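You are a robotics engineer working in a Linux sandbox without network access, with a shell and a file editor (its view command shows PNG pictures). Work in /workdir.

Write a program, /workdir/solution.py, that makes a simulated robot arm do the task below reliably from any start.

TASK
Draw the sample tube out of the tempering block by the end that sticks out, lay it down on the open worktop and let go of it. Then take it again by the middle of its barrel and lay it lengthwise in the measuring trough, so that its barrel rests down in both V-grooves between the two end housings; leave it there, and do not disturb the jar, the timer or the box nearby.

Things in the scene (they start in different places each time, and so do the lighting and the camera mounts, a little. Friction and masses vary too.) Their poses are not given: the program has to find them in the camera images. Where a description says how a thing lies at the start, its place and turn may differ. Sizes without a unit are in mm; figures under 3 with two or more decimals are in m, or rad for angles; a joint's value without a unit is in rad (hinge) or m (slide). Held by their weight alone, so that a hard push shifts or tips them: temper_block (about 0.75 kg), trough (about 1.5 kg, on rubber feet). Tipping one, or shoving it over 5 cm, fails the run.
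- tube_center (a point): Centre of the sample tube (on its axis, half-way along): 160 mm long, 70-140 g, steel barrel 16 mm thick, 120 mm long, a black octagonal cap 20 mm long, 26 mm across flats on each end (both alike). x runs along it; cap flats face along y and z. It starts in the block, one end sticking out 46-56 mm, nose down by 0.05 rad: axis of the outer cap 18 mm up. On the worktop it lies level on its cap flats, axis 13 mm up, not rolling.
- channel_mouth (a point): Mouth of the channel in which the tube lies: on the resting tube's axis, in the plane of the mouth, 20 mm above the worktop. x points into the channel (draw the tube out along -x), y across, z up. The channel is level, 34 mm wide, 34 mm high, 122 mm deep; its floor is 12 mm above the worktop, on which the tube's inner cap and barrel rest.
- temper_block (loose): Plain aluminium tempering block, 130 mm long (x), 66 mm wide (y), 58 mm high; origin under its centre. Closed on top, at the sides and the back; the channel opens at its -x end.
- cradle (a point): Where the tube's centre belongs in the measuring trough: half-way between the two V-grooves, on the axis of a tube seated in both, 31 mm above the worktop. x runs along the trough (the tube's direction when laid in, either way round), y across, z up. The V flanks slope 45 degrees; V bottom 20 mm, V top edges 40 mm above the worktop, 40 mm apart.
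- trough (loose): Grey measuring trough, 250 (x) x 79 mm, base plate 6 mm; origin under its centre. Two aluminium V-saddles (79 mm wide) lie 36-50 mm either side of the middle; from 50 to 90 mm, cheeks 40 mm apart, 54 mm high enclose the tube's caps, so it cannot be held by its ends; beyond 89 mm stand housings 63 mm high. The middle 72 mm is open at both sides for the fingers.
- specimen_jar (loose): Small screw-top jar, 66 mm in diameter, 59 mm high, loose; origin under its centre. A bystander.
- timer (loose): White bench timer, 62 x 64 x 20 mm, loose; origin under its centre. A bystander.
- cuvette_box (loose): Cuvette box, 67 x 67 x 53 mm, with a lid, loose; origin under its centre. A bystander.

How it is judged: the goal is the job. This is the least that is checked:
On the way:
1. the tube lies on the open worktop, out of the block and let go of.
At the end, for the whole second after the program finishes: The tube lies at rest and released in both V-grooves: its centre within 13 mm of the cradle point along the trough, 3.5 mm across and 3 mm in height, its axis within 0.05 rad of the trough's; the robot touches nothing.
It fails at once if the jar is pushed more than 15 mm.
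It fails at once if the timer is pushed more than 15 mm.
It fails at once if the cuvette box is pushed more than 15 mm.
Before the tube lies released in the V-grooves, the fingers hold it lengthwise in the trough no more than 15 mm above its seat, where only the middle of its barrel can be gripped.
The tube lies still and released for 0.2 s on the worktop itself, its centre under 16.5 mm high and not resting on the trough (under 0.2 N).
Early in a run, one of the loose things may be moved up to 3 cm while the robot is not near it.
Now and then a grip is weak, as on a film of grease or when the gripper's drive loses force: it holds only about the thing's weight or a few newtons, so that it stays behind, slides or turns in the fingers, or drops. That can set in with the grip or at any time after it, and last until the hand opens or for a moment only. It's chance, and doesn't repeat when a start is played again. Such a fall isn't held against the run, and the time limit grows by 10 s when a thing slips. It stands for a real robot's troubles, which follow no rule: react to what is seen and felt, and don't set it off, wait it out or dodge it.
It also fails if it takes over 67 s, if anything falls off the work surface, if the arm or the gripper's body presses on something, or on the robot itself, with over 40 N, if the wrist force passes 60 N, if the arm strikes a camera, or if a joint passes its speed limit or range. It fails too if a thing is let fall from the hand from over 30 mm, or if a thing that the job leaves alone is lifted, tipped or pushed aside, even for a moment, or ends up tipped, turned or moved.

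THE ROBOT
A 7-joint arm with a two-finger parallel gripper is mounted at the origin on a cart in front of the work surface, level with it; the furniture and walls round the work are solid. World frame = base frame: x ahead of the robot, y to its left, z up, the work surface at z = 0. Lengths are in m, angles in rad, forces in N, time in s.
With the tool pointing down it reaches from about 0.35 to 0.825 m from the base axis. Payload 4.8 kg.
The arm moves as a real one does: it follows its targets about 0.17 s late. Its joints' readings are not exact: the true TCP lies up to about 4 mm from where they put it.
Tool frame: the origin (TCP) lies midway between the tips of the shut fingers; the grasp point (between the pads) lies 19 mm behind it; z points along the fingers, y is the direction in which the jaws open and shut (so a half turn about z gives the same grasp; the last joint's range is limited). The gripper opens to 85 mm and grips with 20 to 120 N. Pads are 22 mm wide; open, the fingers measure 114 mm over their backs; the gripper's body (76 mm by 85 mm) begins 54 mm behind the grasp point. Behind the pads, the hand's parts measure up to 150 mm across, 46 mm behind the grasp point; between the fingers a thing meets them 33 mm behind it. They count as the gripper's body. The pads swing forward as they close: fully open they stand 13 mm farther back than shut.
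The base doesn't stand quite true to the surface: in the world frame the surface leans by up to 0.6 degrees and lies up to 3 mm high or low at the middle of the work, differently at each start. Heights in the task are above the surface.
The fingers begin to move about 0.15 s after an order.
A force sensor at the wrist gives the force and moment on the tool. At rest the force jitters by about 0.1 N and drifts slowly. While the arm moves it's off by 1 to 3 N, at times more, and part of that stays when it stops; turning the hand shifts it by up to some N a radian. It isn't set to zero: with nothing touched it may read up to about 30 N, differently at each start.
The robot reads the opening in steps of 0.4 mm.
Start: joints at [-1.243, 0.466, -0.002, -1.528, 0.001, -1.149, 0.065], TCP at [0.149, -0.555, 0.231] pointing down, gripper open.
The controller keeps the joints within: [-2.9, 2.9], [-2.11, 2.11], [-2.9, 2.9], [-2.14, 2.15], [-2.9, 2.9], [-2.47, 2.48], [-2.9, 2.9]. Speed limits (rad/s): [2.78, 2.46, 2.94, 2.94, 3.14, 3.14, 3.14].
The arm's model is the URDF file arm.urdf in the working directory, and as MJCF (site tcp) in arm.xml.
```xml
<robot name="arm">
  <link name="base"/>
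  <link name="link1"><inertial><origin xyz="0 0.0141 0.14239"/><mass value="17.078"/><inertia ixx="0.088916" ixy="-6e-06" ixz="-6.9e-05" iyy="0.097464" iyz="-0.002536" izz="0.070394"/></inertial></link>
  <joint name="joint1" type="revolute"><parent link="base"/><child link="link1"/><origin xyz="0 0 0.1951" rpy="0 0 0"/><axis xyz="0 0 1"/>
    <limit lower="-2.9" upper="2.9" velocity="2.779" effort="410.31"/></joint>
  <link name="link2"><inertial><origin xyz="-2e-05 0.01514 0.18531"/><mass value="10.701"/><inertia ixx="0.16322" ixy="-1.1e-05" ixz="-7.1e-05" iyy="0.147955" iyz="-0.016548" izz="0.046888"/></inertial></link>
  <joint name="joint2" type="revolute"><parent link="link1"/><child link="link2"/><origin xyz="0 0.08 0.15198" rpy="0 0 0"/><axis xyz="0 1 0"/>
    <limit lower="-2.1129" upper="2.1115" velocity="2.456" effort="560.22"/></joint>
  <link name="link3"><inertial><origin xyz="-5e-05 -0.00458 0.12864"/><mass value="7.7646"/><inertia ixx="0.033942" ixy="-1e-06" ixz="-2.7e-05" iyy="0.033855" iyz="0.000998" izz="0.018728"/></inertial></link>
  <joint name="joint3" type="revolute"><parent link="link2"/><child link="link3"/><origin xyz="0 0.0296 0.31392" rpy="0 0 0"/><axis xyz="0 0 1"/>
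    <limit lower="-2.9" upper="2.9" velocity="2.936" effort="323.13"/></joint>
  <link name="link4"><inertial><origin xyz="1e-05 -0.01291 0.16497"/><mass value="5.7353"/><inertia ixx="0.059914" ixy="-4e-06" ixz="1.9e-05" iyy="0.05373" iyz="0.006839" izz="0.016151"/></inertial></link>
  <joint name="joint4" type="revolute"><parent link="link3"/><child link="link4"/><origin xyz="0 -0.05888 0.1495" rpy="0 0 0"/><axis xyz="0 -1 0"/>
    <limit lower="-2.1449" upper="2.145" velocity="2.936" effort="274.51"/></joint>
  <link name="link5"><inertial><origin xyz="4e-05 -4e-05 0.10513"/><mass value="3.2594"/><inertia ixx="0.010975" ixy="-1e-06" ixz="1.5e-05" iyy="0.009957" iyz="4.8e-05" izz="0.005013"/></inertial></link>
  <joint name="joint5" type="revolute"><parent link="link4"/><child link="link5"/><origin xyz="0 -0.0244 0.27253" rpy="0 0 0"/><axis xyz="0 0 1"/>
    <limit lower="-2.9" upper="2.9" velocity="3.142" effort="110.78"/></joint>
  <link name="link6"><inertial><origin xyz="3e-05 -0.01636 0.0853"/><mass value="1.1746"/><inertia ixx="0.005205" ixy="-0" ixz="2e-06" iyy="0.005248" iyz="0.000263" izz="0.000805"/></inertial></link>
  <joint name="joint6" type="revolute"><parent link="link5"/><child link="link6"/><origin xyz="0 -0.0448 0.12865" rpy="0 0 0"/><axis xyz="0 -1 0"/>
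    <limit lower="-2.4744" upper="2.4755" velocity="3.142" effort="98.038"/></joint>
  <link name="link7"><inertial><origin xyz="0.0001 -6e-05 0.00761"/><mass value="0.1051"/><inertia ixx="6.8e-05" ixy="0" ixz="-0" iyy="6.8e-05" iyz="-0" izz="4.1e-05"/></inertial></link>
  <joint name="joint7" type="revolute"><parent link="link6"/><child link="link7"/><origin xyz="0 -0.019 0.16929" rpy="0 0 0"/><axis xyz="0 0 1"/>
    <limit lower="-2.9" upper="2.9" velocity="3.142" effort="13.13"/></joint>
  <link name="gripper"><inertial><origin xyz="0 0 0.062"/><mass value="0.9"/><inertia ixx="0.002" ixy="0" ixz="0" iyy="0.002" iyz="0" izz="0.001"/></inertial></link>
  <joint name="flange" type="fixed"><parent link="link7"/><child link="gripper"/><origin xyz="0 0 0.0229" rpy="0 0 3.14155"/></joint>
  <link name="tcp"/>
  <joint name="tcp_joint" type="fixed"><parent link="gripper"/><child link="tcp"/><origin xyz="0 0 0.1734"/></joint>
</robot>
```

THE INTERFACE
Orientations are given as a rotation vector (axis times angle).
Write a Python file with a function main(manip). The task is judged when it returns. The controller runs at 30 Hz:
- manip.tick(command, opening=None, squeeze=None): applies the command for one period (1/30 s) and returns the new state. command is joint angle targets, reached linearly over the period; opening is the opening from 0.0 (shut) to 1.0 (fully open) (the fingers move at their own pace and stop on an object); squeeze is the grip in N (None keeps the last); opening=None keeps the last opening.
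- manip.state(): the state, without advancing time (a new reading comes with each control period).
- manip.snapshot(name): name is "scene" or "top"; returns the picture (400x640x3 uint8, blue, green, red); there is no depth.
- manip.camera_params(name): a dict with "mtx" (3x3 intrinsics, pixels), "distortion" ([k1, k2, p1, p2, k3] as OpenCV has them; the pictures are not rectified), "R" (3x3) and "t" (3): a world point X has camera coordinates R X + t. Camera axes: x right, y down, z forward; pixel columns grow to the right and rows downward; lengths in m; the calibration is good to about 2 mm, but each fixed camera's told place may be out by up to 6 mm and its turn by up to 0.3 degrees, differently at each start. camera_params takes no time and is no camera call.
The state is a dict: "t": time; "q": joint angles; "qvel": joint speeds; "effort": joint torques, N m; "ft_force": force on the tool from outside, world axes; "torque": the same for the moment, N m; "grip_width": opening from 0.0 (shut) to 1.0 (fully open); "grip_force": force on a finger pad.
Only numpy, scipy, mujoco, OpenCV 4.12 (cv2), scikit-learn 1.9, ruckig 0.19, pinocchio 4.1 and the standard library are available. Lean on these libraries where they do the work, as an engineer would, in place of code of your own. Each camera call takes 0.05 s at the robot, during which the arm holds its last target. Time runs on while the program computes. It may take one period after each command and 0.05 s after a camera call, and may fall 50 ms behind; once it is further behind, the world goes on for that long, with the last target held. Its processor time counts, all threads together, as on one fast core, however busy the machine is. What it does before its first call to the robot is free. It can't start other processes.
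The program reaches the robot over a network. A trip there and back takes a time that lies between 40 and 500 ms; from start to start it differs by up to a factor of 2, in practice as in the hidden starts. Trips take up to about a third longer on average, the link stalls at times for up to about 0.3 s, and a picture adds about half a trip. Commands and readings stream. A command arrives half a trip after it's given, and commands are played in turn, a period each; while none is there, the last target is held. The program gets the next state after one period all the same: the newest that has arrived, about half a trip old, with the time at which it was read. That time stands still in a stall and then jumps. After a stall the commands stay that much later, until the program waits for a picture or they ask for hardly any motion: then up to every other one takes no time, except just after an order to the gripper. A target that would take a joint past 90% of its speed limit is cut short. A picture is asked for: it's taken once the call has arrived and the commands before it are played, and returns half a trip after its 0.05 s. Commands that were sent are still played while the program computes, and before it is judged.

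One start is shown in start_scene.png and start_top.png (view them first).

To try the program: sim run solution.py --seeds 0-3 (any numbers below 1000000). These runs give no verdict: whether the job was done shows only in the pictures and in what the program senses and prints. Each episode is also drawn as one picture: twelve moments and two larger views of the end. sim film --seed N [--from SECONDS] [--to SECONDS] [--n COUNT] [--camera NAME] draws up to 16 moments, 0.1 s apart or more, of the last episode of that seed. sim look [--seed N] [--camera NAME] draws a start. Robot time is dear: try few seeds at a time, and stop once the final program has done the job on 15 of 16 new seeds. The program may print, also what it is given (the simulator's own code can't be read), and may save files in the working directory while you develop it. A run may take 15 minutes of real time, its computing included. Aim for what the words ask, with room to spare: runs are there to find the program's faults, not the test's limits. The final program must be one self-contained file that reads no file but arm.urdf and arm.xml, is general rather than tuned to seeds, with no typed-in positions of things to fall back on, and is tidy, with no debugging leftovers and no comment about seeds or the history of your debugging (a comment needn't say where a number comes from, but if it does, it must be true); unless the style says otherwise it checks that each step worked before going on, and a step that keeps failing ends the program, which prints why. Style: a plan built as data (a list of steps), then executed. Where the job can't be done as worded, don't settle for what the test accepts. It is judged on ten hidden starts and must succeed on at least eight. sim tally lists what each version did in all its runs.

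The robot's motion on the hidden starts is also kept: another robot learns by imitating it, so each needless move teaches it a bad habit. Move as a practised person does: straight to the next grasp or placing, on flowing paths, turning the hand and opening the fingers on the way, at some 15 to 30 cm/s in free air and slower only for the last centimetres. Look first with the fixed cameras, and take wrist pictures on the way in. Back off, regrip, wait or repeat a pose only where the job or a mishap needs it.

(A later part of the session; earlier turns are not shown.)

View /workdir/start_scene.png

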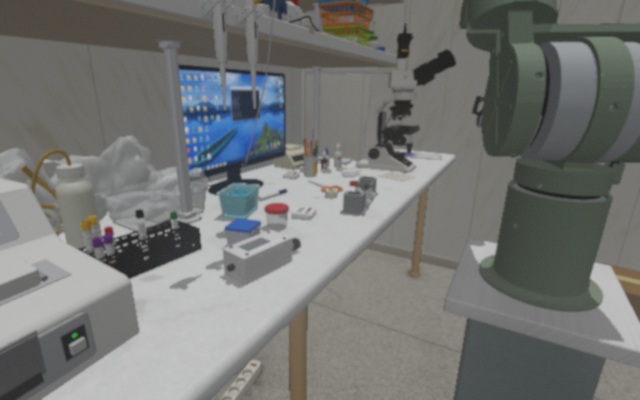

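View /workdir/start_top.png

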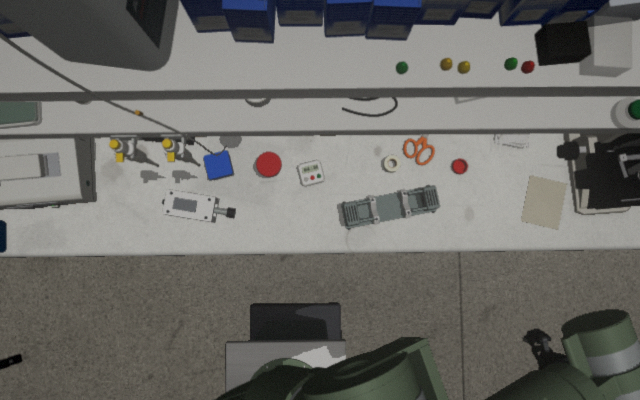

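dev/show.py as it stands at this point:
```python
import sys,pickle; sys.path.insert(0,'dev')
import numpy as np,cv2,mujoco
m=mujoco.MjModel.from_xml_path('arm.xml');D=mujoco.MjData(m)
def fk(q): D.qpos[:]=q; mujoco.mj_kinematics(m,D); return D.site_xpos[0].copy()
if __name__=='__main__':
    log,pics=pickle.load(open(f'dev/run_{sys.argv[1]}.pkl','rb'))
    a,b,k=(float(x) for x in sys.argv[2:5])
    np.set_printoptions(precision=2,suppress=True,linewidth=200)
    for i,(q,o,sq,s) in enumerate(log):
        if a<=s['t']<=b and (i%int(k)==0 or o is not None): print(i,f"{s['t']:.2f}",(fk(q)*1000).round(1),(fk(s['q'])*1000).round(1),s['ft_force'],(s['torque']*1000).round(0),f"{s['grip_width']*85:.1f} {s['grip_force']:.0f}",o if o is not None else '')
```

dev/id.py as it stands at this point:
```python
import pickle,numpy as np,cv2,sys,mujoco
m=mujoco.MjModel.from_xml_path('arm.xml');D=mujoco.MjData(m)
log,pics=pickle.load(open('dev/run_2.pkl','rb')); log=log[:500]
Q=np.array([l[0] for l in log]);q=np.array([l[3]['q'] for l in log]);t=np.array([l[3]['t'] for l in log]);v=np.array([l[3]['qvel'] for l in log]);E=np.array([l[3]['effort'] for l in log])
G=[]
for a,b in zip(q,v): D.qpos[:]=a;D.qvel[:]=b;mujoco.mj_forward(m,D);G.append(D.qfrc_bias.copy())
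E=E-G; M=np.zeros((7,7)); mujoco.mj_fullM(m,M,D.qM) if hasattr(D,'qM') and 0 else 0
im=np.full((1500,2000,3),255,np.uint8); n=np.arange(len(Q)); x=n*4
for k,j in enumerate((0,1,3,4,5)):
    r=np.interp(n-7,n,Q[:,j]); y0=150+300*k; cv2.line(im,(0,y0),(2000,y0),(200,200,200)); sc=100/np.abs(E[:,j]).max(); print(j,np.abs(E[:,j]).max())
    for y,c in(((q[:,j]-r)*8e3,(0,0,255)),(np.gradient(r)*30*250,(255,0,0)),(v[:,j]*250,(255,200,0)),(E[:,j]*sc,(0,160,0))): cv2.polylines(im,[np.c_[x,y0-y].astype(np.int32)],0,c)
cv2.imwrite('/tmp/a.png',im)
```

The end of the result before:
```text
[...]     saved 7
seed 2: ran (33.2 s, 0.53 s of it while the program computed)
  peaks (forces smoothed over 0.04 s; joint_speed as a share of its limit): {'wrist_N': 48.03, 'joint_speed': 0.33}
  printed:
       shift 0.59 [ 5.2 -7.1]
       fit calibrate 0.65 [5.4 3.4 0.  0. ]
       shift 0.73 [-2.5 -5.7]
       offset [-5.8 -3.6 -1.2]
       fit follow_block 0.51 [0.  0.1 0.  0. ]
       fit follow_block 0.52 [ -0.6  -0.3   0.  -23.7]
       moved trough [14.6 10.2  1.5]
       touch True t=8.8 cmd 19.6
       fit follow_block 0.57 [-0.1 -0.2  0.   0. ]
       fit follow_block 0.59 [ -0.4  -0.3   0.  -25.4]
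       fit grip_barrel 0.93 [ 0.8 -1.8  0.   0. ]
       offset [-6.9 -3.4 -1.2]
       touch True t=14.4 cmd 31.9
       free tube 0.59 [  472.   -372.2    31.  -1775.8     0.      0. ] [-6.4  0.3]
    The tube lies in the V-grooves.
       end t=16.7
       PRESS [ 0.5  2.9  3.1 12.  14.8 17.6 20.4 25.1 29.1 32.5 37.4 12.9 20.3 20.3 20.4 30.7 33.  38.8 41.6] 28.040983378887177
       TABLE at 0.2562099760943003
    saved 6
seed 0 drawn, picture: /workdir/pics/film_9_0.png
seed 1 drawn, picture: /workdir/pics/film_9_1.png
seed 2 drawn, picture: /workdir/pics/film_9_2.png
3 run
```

```bash
cd /workdir; python dev/show.py 7 10.2 13.5 2; cat > dev/pics.py <<'E'
import pickle,cv2,numpy as np,sys
log,pics=pickle.load(open(f'dev/run_{sys.argv[1]}.pkl','rb'))
T=[p for p in pics if p[0]=='top']; T=[T[int(i)] for i in sys.argv[2:]] or T[:6]
I=[cv2.putText(cv2.resize(p[1][130:280,150:490],None,fx=2.8,fy=2.8,interpolation=cv2.INTER_CUBIC),f"{p[3]['t']:.1f}",(5,25),0,.8,(0,255,255),2) for p in T]
I+=[I[0]*0]*(len(I)%2)
cv2.imwrite('/tmp/a.png',np.vstack([np.hstack(I[i:i+2]) for i in range(0,len(I),2)]))
E
python dev/pics.py 7
```

View /tmp/a.png

```text
274 10.22 [496.4  75.1   6.3] [501.8  56.6  10.9] [ 1.58 -9.33 -1.94] [128.   7.  35.] 44.2 0 
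276 10.28 [496.4  75.3   6.3] [500.1  65.1  10.5] [ 2.34 -9.04 -3.02] [149.   9.  34.] 44.2 0 
278 10.34 [496.4  75.3   6.3] [498.7  70.2   9.7] [ 1.92 -8.79 -3.33] [154.   3.  41.] 44.2 0 
280 10.42 [496.4  75.3   6.3] [497.1  73.4   8.3] [ 0.94 -8.31 -3.83] [132.  -2.  43.] 44.2 0 
282 10.48 [496.4  75.3   6.3] [495.8  74.3   7. ] [ 1.69 -8.62 -3.67] [121.   8.  35.] 44.2 0 
284 10.55 [496.4  75.3   6.3] [495.1  74.2   6.1] [ 1.15 -8.82 -4.  ] [111.   4.  41.] 44.2 0 0.0
286 10.62 [496.4  75.3   6.3] [494.8  74.1   5.6] [ 1.54 -8.59 -4.03] [111.   1.  37.] 44.2 0 
288 10.68 [496.4  75.3   6.3] [494.7  74.1   5.5] [ 1.17 -8.75 -3.69] [105.  -6.  40.] 44.2 0 
290 10.74 [496.4  75.3   6.3] [494.6  74.1   5.5] [ 1.34 -8.58 -3.74] [99. -4. 40.] 44.2 0 
292 10.82 [496.4  75.3   6.3] [494.6  74.2   5.5] [ 1.22 -8.51 -3.81] [108.  -3.  43.] 34.5 0 
294 10.88 [496.4  75.3   6.3] [494.6  74.2   5.5] [ 1.37 -8.68 -3.78] [104.  -0.  40.] 24.5 0 
296 10.95 [496.4  75.3   6.3] [494.6  74.2   5.5] [ 1.53 -6.74  8.98] [169.  39. 146.] 14.9 22 
298 11.02 [496.4  75.3   6.3] [494.6  74.2   5.5] [ 1.07 -7.4   4.51] [164.  21. 131.] 14.9 22 
300 11.24 [496.4  75.3   6.5] [494.5  74.1   5.5] [ 1.08 -8.57 -3.66] [93. 26. 41.] 15.6 7 
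302 11.32 [496.4  75.3   8.2] [494.5  74.1   5.5] [ 1.13 -8.71 -3.53] [87. 32. 34.] 15.6 7 
304 11.38 [496.4  75.3  12.6] [494.5  74.1   5.5] [ 1.2  -8.76 -3.77] [86. 30. 38.] 15.6 6 
306 11.45 [496.4  75.3  20.2] [494.4  74.1   5.5] [ 1.96 -8.52 -4.4 ] [160. -78.  58.] 15.6 6 
308 11.52 [496.4  74.5  30.5] [493.3  73.8   5.6] [ 1.51 -9.03 -4.75] [126. -37.  50.] 15.6 6 
310 11.58 [496.3  71.5  42.3] [492.4  73.5   7.4] [ 0.86 -8.41 -4.99] [135. -47.  41.] 15.6 6 
312 11.64 [496.2  65.6  54.2] [491.9  73.3  11.3] [ 1.   -9.41 -5.08] [128. -47.  46.] 15.6 5 
314 11.72 [496.   56.5  65.8] [492.1  73.2  20.7] [  1.31 -10.31  -4.16] [111.   3.  37.] 9.3 0 
316 11.78 [495.8  46.4  74. ] [493.2  73.1  32.6] [ 2.38 -7.34 -4.67] [143.   3.  29.] 0.4 0 
318 11.85 [495.6  38.4  78.5] [494.9  70.5  46.2] [-0.1  -7.61 -2.12] [162.  -8.  34.] 0.0 0 
320 11.91 [495.5  33.8  80.5] [496.5  65.5  58. ] [ 0.02 -7.42 -1.69] [141.  19.  35.] 0.0 0 
322 11.98 [495.5  32.9  80.8] [499.2  56.7  71.6] [  1.98 -10.43  -3.11] [109.  11.  41.] 0.0 0 
324 12.04 [495.2  32.2  81.7] [501.3  49.1  79.5] [ 2.25 -8.52 -3.  ] [71. -1. 35.] 0.0 0 
326 12.12 [493.9  29.6  84.4] [502.9  40.9  85.1] [ 1.73 -8.62 -3.75] [41. -5. 35.] 0.0 0 
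328 12.18 [491.4  24.3  87.7] [502.6  36.3  86. ] [ 1.13 -8.73 -3.09] [61. -5. 36.] 0.0 0 
330 12.24 [487.6  16.1  90.3] [501.3  34.1  85.7] [ 1.33 -8.32 -3.1 ] [ 89. -21.  43.] 0.0 0 
332 12.32 [482.5   5.3  92.4] [497.6  31.3  85. ] [ 1.56 -8.79 -4.12] [117. -11.  38.] 0.0 0 
334 12.38 [476.1  -8.4  95. ] [493.1  27.4  84. ] [ 1.67 -8.12 -4.4 ] [141. -11.  39.] 0.0 0 
336 12.45 [468.7 -24.1  97.9] [488.5  20.9  84.1] [ 1.7  -7.67 -3.55] [146. -14.  41.] 0.0 0 
338 12.52 [460.9 -40.7 101. ] [483.3  11.5  85.8] [ 0.55 -7.64 -1.66] [139. -30.  40.] 0.0 0 
340 12.58 [453.1 -57.3 104.1] [477.1  -0.6  88.6] [ 2.16 -7.42 -3.84] [128. -24.  42.] 0.0 0 
342 12.65 [445.3 -73.9 107.2] [470.  -14.7  92.2] [ 1.89 -8.45 -2.51] [107. -22.  42.] 0.0 0 
344 12.72 [437.5 -90.5 110.3] [462.5 -30.   96. ] [  0.12 -10.21  -1.37] [ 84. -18.  43.] 0.0 0 
346 12.78 [ 429.7 -107.2  113.4] [455.2 -45.7  99.8] [ 0.64 -9.6  -2.69] [83. -9. 41.] 0.0 0 
348 12.85 [ 421.9 -123.8  116.5] [448.4 -61.5 103.4] [ 1.3  -8.57 -3.79] [67. -4. 44.] 0.0 0 
350 12.92 [ 414.1 -140.4  119.6] [442.2 -77.5 106.7] [ 2.86 -8.05 -2.05] [ 73. -10.  40.] 0.0 0 
352 12.98 [ 406.3 -157.   122.7] [435.8 -94.1 110. ] [  2.06 -10.38  -2.7 ] [ 67. -36.  45.] 0.0 0 
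354 13.04 [ 399.  -172.7  125.6] [ 428.8 -108.8  112.7] [ 0.29 -8.55 -2.26] [49. -7. 38.] 0.0 0 
356 13.12 [ 392.6 -186.2  128.1] [ 420.  -127.7  116. ] [ 0.94 -6.67 -2.65] [ 41. -16.  40.] 0.0 0 
358 13.18 [ 387.5 -197.   130.1] [ 413.  -142.1  118.5] [ 1.58 -6.62 -2.34] [ 25. -21.  40.] 0.0 0 
360 13.25 [ 383.8 -205.   131.6] [ 402.8 -159.8  121.1] [ 2.89 -7.61 -3.32] [  4. -18.  48.] 0.0 0 
362 13.32 [ 381.3 -210.3  132.6] [ 393.3 -174.   122.8] [ 2.63 -7.77 -4.37] [-8. -3. 47.] 0.0 0 
364 13.38 [ 380.1 -212.8  133.1] [ 385.8 -184.5  124. ] [ 0.76 -7.93 -3.83] [-19.  20.  37.] 0.0 0 
366 13.44 [ 379.8 -213.5  133.2] [ 379.9 -194.6  125.5] [ -0.74 -10.78  -4.52] [-19.  11.  45.] 0.0 0
```

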